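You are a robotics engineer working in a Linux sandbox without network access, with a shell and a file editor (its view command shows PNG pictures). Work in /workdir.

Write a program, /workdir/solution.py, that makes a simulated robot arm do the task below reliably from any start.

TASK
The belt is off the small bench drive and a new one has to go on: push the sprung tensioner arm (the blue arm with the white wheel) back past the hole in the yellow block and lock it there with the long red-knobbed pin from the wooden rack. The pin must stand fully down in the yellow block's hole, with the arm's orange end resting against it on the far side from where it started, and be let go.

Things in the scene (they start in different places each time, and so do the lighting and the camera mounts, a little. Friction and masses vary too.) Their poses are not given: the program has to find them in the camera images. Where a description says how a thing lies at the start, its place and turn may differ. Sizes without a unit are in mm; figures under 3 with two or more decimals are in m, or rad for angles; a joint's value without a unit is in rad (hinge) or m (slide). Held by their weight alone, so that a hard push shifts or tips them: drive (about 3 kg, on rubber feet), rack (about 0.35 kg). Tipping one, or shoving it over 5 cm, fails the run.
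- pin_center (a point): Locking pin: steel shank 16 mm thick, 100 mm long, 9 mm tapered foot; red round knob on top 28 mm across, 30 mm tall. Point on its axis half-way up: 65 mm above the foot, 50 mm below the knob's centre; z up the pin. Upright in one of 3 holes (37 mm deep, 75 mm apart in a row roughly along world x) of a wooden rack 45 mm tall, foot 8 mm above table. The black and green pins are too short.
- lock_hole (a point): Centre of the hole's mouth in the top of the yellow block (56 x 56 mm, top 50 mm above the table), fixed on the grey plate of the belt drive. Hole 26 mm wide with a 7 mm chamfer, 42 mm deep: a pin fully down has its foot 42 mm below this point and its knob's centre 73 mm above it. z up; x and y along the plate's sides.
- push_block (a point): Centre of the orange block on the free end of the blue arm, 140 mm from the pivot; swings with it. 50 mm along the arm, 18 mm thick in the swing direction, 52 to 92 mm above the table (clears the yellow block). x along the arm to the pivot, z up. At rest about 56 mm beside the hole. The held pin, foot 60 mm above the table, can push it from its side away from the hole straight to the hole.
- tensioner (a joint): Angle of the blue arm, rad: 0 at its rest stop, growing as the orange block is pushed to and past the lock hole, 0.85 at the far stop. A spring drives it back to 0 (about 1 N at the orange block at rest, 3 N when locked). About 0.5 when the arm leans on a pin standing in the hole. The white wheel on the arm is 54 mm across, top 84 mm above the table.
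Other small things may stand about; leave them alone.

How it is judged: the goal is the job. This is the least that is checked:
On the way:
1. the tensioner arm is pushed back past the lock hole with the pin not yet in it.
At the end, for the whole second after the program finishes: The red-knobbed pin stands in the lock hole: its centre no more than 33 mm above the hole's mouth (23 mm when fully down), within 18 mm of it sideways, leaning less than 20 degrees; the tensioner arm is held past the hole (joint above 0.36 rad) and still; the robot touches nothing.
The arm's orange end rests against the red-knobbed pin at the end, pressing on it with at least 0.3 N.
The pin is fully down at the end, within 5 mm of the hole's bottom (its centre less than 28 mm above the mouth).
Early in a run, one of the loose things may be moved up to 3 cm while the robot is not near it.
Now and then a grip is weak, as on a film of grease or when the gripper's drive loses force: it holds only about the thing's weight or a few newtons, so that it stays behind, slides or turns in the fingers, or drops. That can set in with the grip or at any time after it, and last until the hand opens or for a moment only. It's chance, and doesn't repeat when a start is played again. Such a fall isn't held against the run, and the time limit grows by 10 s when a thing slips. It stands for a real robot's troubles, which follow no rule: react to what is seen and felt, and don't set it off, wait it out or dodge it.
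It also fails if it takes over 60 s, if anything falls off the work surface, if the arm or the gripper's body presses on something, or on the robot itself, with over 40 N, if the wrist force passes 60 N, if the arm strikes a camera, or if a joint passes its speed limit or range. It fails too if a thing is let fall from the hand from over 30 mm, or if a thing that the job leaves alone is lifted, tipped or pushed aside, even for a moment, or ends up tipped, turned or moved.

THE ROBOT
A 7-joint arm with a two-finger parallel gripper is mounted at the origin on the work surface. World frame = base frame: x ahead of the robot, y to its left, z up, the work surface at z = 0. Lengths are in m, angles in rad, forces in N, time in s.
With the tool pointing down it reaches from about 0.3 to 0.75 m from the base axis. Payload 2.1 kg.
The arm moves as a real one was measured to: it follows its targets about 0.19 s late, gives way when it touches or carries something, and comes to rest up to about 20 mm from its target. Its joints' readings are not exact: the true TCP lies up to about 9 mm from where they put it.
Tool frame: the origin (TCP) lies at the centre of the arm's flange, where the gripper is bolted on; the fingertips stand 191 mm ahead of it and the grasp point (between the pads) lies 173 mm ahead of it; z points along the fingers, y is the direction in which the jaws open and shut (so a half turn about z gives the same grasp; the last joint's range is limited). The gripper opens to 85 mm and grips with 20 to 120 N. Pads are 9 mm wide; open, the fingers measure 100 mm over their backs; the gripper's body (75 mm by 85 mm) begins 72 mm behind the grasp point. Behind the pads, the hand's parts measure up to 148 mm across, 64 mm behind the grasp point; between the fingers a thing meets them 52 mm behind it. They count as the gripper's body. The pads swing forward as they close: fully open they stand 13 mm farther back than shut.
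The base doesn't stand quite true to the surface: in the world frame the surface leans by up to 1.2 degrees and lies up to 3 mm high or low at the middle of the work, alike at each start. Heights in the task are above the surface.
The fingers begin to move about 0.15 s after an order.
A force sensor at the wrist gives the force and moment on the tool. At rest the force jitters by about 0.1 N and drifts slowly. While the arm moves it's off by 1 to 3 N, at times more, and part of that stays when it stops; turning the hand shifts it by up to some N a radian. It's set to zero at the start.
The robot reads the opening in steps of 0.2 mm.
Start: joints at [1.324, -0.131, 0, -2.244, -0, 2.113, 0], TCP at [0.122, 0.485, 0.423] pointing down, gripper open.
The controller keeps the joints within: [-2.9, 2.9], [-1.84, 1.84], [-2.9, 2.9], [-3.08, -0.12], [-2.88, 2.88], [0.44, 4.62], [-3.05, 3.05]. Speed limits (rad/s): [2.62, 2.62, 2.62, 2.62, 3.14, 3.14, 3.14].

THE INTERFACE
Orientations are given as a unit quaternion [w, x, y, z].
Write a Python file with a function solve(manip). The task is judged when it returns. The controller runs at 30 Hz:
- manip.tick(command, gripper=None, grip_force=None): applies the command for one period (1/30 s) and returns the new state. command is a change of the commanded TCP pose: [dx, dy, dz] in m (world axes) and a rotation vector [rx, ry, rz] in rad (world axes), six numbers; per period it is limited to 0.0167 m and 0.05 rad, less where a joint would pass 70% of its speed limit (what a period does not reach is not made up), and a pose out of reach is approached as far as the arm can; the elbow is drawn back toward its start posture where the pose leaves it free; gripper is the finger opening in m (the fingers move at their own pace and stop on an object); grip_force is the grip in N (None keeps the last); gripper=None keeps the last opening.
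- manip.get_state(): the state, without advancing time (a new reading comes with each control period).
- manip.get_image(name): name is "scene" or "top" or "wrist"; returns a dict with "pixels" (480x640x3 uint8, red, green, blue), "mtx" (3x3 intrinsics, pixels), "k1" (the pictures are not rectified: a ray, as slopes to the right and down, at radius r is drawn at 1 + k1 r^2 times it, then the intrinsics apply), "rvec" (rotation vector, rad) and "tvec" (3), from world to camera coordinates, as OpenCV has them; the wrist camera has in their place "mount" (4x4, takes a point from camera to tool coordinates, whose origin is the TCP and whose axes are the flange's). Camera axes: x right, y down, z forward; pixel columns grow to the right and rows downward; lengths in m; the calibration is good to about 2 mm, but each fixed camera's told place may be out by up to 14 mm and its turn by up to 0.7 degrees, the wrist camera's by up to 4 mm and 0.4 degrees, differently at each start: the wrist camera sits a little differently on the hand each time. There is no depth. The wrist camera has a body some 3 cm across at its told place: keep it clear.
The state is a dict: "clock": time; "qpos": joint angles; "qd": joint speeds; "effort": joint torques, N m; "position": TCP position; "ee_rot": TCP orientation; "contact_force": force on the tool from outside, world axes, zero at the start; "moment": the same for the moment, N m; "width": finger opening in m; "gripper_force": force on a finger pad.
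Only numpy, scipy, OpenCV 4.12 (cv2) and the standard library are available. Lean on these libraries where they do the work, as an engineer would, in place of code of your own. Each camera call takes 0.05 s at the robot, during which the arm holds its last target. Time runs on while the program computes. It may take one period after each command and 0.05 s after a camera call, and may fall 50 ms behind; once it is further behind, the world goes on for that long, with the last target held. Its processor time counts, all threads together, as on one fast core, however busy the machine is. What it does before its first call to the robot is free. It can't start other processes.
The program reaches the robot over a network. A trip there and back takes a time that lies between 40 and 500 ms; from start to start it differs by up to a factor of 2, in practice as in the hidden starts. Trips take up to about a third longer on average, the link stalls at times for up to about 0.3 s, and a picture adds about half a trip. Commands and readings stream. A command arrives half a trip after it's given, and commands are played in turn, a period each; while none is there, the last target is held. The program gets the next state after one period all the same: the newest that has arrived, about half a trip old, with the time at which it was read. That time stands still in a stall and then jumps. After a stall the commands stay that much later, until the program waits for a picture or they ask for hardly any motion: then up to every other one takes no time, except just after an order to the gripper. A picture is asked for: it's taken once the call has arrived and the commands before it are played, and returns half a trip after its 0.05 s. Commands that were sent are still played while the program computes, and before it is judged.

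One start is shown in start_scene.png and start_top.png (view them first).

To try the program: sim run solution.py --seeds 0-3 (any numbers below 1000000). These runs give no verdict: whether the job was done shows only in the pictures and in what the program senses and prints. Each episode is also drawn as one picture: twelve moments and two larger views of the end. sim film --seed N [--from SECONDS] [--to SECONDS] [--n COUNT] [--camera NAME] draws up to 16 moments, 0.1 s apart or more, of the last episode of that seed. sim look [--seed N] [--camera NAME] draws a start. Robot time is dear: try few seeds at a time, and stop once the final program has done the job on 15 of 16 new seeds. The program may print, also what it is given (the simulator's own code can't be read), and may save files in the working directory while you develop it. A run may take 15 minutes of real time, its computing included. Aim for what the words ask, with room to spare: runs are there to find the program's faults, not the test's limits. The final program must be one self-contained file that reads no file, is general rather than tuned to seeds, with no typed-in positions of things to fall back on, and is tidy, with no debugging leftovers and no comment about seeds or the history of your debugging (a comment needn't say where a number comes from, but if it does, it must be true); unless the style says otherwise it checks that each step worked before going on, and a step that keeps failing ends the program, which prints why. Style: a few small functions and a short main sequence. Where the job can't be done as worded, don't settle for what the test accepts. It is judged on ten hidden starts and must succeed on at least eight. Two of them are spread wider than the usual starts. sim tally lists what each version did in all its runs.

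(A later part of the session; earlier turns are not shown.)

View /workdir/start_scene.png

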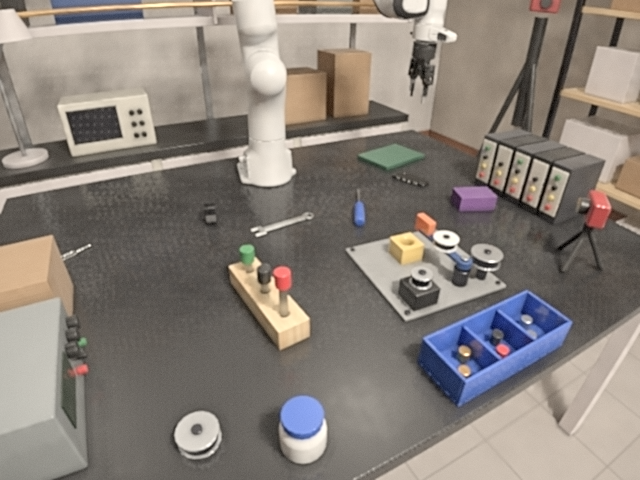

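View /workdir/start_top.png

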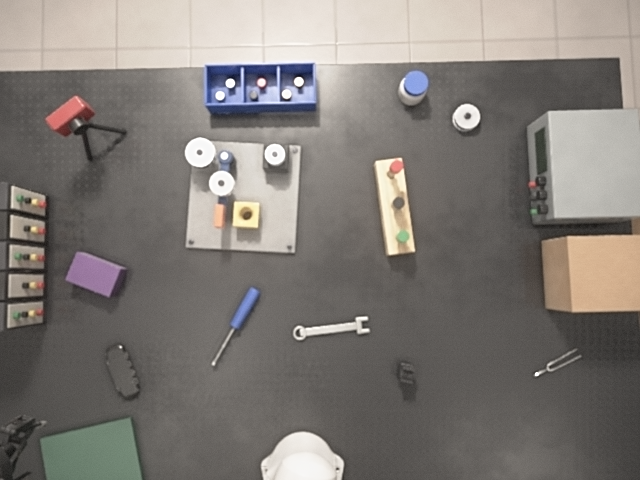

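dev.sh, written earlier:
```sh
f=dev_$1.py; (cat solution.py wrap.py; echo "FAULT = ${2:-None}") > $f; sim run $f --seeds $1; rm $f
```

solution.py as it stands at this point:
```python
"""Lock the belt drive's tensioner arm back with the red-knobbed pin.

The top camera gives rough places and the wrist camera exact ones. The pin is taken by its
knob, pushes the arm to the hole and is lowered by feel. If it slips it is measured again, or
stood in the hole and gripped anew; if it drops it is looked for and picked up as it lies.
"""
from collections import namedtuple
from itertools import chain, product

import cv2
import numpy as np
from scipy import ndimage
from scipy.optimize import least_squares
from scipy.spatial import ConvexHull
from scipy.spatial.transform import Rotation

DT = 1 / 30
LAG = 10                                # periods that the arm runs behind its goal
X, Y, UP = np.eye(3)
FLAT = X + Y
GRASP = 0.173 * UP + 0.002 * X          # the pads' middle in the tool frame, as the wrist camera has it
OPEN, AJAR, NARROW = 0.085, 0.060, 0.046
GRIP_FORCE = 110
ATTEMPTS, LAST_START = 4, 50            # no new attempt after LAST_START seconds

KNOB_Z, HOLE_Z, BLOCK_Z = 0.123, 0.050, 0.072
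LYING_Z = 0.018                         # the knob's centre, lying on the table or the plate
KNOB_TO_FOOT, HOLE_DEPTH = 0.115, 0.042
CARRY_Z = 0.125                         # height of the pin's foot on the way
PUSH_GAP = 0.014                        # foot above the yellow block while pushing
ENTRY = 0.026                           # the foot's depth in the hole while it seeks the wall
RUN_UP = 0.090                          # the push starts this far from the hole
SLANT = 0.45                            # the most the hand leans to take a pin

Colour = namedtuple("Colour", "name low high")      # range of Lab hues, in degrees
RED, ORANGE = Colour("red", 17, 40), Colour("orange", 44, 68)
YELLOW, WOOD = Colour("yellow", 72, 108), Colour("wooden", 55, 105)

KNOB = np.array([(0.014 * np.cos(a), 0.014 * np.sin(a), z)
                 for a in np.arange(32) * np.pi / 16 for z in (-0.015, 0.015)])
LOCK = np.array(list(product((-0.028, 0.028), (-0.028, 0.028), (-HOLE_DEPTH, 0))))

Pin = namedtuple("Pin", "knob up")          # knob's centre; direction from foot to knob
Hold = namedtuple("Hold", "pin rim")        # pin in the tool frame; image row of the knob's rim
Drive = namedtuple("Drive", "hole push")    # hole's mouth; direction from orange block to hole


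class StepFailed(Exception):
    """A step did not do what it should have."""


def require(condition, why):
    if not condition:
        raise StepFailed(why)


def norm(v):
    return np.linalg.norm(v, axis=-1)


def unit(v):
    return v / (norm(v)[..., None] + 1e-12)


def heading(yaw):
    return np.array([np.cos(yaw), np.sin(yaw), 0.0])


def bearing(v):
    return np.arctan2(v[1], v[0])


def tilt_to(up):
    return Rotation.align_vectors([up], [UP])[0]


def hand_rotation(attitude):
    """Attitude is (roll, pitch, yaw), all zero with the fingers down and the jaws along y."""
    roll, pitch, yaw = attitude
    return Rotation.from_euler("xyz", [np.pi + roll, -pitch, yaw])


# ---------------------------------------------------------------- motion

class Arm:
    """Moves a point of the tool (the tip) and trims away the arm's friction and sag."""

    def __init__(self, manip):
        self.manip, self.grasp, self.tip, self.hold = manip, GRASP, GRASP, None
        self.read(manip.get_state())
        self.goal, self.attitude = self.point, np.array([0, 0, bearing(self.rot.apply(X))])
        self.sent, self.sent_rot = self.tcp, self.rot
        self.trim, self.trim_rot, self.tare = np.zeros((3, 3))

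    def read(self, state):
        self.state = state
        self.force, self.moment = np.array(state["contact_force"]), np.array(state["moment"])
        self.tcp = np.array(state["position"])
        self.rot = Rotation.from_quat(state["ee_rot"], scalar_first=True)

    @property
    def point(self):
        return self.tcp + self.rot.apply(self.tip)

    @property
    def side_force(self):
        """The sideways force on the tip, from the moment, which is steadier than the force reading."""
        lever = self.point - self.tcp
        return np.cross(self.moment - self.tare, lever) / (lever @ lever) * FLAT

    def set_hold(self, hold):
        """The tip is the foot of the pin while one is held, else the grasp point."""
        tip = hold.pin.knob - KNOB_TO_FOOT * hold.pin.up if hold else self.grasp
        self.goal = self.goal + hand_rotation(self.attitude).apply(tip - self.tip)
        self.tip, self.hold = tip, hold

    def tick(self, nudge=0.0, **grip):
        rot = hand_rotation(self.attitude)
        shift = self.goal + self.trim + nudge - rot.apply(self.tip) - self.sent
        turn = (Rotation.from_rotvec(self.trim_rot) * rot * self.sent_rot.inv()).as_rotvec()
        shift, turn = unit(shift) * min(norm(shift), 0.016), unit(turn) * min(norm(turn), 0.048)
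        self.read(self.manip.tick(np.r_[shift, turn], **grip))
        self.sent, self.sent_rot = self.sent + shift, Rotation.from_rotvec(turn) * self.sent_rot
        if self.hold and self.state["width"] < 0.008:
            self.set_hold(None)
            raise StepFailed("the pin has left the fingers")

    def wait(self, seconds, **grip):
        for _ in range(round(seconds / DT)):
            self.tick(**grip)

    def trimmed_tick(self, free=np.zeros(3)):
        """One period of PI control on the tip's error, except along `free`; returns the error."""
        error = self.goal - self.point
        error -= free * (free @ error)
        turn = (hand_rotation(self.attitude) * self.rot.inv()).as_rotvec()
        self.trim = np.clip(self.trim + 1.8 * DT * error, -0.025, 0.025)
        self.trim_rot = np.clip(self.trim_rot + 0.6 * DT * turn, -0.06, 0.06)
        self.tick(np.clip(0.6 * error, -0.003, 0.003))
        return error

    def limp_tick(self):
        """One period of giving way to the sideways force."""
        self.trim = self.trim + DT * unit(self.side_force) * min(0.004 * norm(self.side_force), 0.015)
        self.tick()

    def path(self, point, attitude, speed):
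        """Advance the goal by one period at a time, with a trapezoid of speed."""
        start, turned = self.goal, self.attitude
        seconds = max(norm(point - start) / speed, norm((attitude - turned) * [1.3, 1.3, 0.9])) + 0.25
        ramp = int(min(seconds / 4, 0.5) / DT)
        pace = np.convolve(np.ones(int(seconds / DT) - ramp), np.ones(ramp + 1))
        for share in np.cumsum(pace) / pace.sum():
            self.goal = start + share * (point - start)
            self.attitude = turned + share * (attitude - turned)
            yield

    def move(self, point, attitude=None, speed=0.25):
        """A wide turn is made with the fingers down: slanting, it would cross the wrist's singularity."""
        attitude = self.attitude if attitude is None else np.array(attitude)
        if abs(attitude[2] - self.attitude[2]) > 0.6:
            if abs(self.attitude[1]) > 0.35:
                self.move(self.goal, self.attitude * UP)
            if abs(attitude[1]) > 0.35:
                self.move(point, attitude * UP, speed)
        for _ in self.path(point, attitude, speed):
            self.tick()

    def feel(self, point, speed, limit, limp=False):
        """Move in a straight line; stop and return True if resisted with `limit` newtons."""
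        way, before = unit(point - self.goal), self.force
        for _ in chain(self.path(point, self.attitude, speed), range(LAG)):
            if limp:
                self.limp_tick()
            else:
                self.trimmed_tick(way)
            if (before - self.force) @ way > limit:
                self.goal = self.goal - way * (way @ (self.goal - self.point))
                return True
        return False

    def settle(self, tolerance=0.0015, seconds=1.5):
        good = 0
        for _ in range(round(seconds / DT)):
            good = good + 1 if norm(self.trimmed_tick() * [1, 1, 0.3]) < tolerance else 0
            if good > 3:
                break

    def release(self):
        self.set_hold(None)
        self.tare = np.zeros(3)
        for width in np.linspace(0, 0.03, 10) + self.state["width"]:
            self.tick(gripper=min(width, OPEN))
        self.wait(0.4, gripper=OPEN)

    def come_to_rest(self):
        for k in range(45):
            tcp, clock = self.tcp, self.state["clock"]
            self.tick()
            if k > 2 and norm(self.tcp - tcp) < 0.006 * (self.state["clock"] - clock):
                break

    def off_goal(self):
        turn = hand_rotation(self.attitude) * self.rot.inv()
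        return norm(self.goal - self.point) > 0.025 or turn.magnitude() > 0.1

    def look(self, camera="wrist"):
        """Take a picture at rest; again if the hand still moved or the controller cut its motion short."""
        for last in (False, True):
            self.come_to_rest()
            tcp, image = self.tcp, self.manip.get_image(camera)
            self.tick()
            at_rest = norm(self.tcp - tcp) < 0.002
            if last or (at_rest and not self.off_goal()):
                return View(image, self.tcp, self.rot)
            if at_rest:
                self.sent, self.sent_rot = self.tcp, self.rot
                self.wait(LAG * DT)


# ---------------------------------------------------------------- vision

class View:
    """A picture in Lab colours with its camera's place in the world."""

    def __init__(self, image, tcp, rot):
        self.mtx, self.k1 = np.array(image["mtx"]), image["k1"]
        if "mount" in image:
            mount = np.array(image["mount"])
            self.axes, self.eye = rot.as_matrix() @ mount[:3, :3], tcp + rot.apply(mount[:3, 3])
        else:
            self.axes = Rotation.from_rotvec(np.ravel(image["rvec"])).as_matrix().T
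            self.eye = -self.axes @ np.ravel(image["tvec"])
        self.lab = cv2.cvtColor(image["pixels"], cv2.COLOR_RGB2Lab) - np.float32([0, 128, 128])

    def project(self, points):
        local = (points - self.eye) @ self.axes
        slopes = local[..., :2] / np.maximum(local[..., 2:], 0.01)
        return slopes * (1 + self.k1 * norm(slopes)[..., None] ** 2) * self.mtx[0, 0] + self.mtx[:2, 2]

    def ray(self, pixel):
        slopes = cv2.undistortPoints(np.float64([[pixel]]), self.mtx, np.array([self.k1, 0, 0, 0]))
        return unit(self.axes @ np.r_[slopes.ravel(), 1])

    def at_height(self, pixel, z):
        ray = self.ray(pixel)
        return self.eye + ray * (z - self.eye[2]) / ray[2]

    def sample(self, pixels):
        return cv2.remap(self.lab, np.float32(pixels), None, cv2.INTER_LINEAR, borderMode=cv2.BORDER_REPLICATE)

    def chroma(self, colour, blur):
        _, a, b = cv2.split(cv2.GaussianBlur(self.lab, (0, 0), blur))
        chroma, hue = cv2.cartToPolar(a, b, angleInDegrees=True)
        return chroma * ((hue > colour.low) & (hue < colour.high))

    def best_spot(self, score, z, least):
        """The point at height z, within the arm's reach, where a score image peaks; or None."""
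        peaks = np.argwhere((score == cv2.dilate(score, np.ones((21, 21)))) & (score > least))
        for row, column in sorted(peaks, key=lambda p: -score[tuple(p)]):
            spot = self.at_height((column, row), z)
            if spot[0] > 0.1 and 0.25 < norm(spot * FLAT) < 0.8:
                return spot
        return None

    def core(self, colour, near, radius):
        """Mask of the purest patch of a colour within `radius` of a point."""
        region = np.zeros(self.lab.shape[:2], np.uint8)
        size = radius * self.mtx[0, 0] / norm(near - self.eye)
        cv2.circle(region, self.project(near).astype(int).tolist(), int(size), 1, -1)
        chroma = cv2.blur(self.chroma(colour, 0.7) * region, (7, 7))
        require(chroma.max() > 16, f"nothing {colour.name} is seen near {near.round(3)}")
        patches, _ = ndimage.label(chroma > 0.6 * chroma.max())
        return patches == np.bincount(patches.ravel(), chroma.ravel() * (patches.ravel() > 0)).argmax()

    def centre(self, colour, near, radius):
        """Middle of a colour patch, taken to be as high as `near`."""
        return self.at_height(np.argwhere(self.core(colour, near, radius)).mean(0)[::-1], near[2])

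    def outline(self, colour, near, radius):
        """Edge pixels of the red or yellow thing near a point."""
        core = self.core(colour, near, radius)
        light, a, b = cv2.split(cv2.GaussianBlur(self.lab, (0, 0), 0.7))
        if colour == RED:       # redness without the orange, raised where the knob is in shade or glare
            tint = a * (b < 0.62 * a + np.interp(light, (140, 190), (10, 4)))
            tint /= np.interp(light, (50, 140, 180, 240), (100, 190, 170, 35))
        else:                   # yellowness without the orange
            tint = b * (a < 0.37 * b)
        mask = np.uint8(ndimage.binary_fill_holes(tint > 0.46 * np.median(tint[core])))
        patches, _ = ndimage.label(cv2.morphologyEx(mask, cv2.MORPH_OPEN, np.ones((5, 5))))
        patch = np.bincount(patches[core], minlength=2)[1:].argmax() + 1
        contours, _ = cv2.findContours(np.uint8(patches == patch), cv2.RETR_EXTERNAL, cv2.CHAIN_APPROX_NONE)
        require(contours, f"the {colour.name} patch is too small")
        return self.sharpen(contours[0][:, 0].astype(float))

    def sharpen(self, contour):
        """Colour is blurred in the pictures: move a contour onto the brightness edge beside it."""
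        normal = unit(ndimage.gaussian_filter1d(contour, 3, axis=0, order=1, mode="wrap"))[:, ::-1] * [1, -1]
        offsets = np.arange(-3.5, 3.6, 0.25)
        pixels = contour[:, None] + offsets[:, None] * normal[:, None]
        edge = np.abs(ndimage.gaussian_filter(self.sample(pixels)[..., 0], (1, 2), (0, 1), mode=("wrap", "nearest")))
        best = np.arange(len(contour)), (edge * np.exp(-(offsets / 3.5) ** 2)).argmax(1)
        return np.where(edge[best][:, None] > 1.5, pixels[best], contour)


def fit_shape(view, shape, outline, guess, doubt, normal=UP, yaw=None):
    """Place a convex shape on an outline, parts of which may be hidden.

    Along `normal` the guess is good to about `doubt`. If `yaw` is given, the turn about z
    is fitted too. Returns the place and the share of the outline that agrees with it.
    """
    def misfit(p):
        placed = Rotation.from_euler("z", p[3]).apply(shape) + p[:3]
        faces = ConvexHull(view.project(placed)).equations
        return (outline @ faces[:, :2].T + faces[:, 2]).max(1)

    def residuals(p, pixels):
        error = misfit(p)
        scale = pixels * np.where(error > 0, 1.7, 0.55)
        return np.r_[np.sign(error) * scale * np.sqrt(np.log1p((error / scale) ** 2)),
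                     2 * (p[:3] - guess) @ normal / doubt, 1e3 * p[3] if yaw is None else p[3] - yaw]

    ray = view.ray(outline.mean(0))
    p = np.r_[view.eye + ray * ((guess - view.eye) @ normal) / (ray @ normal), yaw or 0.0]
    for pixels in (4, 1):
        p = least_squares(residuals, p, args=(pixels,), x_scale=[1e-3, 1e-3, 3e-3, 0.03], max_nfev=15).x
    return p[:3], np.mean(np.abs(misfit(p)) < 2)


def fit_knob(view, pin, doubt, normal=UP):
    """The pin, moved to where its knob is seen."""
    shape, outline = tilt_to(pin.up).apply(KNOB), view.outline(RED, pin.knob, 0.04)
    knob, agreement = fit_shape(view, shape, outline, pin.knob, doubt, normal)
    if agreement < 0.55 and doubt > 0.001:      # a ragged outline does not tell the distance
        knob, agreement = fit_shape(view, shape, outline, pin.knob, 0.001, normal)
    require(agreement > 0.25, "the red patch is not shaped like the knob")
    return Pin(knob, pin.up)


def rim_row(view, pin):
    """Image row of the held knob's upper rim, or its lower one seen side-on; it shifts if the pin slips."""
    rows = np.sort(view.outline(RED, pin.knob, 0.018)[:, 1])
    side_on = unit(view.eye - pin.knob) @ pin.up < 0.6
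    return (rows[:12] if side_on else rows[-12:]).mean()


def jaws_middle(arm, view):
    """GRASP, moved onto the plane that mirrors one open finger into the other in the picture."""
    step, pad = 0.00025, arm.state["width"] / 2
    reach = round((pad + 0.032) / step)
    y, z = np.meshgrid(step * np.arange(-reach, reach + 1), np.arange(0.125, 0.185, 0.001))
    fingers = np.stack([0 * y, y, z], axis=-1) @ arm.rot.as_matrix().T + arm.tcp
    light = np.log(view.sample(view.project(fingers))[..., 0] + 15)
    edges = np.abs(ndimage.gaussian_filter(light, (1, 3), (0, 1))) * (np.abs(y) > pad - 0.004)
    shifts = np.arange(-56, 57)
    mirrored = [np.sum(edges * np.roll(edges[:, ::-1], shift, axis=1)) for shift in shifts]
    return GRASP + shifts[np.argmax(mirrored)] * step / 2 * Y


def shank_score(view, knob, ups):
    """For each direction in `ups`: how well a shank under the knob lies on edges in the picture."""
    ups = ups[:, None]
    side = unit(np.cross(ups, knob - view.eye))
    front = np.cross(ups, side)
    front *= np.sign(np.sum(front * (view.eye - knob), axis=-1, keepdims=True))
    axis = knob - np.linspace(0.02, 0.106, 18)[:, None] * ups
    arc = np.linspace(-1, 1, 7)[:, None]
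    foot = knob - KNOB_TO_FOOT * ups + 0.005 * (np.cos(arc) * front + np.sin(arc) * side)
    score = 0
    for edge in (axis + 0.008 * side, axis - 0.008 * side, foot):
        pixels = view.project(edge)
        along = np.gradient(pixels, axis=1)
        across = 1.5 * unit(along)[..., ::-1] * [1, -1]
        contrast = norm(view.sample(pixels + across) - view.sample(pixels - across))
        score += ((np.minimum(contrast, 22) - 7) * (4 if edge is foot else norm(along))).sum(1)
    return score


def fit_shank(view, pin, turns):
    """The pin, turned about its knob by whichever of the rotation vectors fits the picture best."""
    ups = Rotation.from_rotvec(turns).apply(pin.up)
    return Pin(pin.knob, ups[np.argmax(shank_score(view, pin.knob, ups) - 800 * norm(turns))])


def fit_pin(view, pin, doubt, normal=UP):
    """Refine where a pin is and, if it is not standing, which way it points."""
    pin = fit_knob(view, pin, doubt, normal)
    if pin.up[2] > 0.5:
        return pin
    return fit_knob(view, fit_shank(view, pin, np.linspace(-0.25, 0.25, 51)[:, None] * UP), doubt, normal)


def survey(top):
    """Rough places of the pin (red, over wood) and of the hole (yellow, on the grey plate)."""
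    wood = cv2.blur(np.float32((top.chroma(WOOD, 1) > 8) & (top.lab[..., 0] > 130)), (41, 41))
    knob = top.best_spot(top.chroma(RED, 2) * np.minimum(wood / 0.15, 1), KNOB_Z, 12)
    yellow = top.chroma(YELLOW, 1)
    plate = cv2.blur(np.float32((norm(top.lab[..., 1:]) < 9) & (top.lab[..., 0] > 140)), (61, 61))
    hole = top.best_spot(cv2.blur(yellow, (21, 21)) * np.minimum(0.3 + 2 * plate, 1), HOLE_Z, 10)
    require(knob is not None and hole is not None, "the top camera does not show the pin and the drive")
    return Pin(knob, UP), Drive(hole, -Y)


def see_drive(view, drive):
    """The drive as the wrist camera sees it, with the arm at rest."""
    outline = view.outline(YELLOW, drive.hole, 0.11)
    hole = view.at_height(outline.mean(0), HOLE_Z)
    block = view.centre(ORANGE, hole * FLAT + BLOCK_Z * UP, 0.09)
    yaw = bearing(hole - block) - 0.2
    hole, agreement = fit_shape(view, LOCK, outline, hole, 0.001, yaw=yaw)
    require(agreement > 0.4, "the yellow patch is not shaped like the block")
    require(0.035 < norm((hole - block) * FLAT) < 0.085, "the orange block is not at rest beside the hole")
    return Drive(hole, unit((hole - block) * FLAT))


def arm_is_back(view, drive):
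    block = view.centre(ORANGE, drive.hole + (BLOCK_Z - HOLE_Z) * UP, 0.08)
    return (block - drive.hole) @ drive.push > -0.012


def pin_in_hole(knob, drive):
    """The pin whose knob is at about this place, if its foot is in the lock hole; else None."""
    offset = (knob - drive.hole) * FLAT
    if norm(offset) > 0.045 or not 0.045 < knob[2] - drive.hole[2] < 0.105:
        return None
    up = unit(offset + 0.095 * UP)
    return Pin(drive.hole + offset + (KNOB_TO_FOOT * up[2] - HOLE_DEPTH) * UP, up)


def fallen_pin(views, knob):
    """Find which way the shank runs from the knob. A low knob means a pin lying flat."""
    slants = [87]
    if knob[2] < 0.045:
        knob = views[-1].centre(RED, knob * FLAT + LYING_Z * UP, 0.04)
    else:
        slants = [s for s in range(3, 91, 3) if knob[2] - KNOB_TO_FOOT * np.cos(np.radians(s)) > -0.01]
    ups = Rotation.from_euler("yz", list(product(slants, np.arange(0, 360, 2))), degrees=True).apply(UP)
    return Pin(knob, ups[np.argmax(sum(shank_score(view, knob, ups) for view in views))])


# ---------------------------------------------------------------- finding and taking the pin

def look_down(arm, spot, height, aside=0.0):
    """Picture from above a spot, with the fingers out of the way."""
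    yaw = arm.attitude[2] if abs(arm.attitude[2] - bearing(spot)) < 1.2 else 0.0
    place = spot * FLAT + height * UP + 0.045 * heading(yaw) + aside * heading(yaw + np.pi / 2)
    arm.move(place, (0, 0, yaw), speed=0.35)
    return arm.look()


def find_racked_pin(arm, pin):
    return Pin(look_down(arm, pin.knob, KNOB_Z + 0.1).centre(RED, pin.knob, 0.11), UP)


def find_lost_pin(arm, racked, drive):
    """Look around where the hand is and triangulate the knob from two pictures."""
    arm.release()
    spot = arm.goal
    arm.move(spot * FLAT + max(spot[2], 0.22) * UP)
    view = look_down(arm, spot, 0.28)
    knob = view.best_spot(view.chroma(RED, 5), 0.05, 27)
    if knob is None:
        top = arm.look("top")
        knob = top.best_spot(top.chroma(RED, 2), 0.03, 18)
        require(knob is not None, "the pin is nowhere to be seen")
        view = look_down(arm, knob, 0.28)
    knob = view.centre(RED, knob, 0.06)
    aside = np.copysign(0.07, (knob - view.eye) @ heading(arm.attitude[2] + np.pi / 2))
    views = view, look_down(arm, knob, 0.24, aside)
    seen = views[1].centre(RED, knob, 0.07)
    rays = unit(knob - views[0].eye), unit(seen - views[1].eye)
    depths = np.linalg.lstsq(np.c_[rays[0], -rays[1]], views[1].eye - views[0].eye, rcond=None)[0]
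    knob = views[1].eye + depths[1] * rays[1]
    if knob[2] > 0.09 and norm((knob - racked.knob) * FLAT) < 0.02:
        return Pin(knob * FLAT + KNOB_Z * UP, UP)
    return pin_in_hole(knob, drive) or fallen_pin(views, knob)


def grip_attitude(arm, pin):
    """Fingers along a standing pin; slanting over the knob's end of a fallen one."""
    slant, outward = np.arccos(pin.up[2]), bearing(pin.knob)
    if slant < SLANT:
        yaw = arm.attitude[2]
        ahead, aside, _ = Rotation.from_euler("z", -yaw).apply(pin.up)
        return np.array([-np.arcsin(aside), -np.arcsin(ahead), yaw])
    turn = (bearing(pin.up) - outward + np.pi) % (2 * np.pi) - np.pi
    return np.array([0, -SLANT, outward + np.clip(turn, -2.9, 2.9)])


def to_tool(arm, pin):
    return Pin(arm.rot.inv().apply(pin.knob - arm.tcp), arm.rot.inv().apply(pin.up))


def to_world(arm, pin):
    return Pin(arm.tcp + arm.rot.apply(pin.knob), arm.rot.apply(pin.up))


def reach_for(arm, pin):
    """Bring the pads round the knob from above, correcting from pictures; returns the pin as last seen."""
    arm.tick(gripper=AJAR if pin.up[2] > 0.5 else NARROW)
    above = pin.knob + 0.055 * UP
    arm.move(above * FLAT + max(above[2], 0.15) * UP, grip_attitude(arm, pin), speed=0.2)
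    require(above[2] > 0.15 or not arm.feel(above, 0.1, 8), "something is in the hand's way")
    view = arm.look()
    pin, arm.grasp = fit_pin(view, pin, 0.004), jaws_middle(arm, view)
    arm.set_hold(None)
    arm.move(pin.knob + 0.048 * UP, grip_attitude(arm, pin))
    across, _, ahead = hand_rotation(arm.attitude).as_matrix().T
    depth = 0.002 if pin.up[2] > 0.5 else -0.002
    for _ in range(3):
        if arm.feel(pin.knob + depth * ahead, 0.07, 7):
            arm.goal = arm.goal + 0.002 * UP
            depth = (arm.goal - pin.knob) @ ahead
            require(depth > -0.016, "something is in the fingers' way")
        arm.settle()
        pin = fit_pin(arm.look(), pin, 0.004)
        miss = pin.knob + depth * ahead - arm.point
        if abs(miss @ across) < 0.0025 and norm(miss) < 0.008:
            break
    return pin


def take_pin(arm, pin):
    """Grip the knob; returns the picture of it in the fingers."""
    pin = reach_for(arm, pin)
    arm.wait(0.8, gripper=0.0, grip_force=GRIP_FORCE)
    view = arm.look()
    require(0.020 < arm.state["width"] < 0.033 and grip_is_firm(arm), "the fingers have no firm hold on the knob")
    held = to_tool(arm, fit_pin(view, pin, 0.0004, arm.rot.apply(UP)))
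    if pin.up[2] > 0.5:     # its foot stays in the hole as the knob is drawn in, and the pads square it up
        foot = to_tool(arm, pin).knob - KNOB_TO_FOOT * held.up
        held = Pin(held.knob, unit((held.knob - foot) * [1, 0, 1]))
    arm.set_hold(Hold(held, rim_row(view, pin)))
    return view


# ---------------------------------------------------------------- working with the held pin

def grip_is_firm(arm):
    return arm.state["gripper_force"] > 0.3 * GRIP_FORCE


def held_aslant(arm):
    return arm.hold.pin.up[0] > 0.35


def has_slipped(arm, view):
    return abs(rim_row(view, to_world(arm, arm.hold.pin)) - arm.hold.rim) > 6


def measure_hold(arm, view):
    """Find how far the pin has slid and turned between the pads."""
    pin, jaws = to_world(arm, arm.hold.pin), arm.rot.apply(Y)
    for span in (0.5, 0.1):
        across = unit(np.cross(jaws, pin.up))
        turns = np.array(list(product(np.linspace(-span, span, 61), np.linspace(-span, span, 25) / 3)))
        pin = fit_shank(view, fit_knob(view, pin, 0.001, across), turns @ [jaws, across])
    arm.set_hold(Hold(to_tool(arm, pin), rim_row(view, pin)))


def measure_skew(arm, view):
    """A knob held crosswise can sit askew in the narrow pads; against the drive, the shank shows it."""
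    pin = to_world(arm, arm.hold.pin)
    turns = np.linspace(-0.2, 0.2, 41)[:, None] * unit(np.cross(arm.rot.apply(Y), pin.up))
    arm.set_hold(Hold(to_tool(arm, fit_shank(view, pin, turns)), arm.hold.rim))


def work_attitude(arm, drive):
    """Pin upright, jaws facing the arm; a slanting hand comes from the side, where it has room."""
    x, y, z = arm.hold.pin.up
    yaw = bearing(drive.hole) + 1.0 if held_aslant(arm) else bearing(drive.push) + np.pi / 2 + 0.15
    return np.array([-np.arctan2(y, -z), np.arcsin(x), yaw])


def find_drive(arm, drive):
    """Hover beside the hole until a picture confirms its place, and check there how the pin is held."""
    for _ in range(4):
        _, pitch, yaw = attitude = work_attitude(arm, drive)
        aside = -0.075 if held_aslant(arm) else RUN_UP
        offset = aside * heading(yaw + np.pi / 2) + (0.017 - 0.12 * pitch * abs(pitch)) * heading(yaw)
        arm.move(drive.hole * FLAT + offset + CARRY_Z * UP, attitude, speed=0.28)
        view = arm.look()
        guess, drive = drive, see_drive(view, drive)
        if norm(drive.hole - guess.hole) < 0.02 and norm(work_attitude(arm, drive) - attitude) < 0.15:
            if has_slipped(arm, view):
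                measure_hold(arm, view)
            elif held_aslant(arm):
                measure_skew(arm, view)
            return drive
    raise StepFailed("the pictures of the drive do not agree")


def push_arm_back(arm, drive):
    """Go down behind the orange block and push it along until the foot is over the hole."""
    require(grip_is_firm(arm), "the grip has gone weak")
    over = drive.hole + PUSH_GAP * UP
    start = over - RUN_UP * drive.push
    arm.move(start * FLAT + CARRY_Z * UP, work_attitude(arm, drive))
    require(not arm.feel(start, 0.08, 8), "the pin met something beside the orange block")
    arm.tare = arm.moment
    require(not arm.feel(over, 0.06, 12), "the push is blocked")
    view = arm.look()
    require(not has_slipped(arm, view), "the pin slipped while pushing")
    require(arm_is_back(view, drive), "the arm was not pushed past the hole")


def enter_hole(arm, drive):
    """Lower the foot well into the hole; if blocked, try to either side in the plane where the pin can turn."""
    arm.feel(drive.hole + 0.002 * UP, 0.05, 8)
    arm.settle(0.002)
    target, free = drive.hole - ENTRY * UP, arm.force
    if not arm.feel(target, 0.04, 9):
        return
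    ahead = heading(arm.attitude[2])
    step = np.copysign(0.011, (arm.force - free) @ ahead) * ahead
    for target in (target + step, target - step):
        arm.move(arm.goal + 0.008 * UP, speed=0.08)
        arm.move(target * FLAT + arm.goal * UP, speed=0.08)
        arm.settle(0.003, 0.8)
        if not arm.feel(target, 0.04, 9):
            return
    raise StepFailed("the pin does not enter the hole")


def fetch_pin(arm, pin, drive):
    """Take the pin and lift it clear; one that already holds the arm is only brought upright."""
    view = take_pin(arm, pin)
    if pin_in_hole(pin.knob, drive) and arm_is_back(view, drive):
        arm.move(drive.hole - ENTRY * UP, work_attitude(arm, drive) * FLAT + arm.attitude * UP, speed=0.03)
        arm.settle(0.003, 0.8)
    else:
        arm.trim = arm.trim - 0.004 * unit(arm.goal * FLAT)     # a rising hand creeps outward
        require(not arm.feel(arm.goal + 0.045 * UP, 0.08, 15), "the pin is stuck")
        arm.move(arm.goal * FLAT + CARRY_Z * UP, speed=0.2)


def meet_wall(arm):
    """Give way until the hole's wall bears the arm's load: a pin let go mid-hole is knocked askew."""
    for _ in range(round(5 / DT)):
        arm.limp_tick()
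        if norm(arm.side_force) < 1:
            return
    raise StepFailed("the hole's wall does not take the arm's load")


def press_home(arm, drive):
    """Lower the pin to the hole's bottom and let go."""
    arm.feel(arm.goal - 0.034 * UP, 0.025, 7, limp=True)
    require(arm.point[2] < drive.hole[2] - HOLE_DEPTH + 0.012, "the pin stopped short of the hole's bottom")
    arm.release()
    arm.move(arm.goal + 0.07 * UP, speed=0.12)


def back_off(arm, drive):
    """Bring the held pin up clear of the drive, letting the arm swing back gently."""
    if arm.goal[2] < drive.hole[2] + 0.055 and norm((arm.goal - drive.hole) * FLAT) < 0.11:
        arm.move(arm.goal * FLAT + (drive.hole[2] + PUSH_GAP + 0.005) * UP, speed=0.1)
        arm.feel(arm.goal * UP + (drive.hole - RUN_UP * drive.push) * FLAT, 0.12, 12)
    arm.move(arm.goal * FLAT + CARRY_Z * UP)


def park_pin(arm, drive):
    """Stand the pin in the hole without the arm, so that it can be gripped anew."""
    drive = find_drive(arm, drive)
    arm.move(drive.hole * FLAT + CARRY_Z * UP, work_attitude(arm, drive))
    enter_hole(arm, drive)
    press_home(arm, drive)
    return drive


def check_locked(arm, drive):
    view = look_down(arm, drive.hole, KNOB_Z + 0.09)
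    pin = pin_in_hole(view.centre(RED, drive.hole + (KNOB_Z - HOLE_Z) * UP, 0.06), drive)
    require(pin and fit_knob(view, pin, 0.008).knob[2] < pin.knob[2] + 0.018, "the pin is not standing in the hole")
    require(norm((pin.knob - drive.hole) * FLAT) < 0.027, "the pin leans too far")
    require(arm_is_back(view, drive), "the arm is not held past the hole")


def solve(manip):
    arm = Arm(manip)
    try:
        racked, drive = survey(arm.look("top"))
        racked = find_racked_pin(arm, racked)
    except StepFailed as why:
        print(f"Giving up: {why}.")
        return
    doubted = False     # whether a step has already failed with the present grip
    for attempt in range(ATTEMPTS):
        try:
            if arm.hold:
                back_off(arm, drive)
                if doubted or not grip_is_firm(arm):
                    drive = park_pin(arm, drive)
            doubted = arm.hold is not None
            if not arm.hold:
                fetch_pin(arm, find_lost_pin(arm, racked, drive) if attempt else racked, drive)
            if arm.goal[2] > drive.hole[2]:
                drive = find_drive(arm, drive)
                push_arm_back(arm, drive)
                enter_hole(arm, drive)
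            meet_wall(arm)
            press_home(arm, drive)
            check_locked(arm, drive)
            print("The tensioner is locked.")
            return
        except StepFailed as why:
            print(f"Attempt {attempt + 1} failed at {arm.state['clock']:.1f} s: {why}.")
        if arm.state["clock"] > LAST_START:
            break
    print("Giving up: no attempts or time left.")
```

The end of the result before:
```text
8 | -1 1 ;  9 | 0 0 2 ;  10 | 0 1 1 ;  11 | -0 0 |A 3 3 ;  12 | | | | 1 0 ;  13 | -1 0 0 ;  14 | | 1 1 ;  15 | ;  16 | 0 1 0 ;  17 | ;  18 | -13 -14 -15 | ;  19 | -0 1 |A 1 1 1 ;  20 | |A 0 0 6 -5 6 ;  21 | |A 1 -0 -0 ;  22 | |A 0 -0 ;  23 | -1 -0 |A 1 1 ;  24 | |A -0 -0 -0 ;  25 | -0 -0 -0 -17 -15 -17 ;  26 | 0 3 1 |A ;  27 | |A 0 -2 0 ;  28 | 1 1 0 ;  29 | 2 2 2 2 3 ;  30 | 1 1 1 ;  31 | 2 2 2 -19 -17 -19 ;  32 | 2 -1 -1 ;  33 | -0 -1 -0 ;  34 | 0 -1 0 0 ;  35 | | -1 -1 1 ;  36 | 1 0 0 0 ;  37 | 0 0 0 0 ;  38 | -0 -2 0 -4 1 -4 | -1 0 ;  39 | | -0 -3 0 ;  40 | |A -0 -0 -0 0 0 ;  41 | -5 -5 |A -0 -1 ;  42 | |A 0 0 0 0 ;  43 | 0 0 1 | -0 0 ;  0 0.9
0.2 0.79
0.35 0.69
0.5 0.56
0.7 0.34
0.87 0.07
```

```bash
cd /workdir && sed -i 's/ - arm.hold.rim) > 6/ - arm.hold.rim) > 8/' solution.py && grep -n "hold.rim" solution.py; md5sum solution.py; for s in 200 201 202 203; do bash dev.sh $s > o$s 2>&1 & done; wait; cat o20[0-3] | grep -v "picture\|1 run\|printed\|find_racked\|push_arm_back\|check_locked\|press_home"; sim tally | tail -2
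```

```text
548:    return abs(rim_row(view, to_world(arm, arm.hold.pin)) - arm.hold.rim) > 8
565:    arm.set_hold(Hold(to_tool(arm, fit_shank(view, pin, turns)), arm.hold.rim))
2c610b55ba0d31ecd9a02c431081abe1  solution.py
seed 200: ran (33.35 s, 0.15 s of it while the program computed)
  peaks (forces smoothed over 0.04 s; joint_speed as a share of its limit): {'wrist_N': 7.33, 'joint_speed': 0.45}
     10.6 take_pin tip [ 0.5255 -0.3788  0.0042] w 0.0254  (array([ 0.0022,  0.0022, -0.0037]), array([ 0.0061,  0.    , -1.    ]), 359.7)
     18.6 find_drive tip [0.5104 0.2558 0.1213] w 0.0254 Drive(hole=array([0.5055, 0.161 , 0.0506]), push=array([-0.0454, -0.999 , -0.    ])) 
     25.9 enter_hole tip [0.5053 0.1615 0.0278] w 0.0254  
     27.6 meet_wall tip [0.5027 0.1703 0.0254] w 0.0254  
     28.9   felt (0.025, 7) [0.5018 0.1712 0.0066]
          release: side force [-2. -1. -0.] spring mm [-0.2  0.  -0.2]
    FINAL knob offset mm 8.5 dz -0.6
    The tensioner is locked.
    saved data/r047.pkl clock 31.9
seed 201: ran (32.27 s, 0.24 s of it while the program computed)
  peaks (forces smoothed over 0.04 s; joint_speed as a share of its limit): {'wrist_N': 11.57, 'joint_speed': 0.39}
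     10.5 take_pin tip [ 0.5585 -0.2669  0.0072] w 0.0252  (array([ 0.0017,  0.0019, -0.0039]), array([ 0.0082,  0.    , -1.    ]), 358.3)
     17.0 find_drive tip [0.4717 0.2725 0.1209] w 0.0252 Drive(hole=array([0.4945, 0.1879, 0.0495]), push=array([ 0.2818, -0.9595, -0.    ])) 
     24.7 enter_hole tip [0.4942 0.1885 0.0243] w 0.0252  
     26.5 meet_wall tip [0.4895 0.1952 0.0187] w 0.0252  
     27.9   felt (0.025, 7) [0.4869 0.195  0.0086]
          release: side force [-2.4 -0.8 -0. ] spring mm [-0.5  0.1 -0.3]
    FINAL knob offset mm 14.0 dz -3.2
    The tensioner is locked.
    saved data/r044.pkl clock 30.7917
seed 202: ran (32.65 s, 0.18 s of it while the program computed)
  peaks (forces smoothed over 0.04 s; joint_speed as a share of its limit): {'wrist_N': 6.19, 'joint_speed': 0.45}
      9.7 take_pin tip [ 0.3241 -0.3883 -0.0004] w 0.0249  (array([ 0.0017,  0.0023, -0.0012]), array([ 0.0035,  0.    , -1.    ]), 355.1)
     16.1 find_drive tip [0.5373 0.1055 0.1172] w 0.0249 Drive(hole=array([0.5689, 0.024 , 0.0497]), push=array([ 0.3545, -0.9351, -0.    ])) 
     23.0 enter_hole tip [0.5691 0.024  0.0253] w 0.0249  
     26.5 meet_wall tip [0.563  0.0326 0.0204] w 0.0249  
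     28.0   felt (0.025, 7) [0.5612 0.0311 0.0063]
          release: side force [-1.9  1.1 -0. ] spring mm [ 0.1 -0.   0.2]
    FINAL knob offset mm 14.1 dz -1.8
    The tensioner is locked.
    saved data/r045.pkl clock 31.1583
seed 203: ran (30.18 s, 0.23 s of it while the program computed)
  peaks (forces smoothed over 0.04 s; joint_speed as a share of its limit): {'wrist_N': 11.79, 'joint_speed': 0.35}
      9.1 take_pin tip [ 0.6095 -0.1465  0.0057] w 0.0254  (array([ 0.0021,  0.0005, -0.0064]), array([ 0.0013,  0.    , -1.    ]), 363.3)
     14.8 find_drive tip [0.4969 0.1688 0.1195] w 0.0254 Drive(hole=array([0.5055, 0.0782, 0.0494]), push=array([-0.0084, -1.    , -0.    ])) 
     22.7 enter_hole tip [0.5065 0.0783 0.0244] w 0.0254  
     24.3 meet_wall tip [0.504  0.0858 0.0217] w 0.0254  
     25.6   felt (0.025, 7) [0.5011 0.0865 0.0081]
          release: side force [-4.3 -1.2 -0. ] spring mm [-0.2  0.1  0.2]
    FINAL knob offset mm 9.8 dz -4.8
    The tensioner is locked.
    saved data/r046.pkl clock 28.725
version 32, dev_200.py: 4 runs, on seeds 200-203; peak wrist force 12 N, highest fall 0 mm, largest shift of a thing to be left alone 1 mm
The program as it stands hasn't run.
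```

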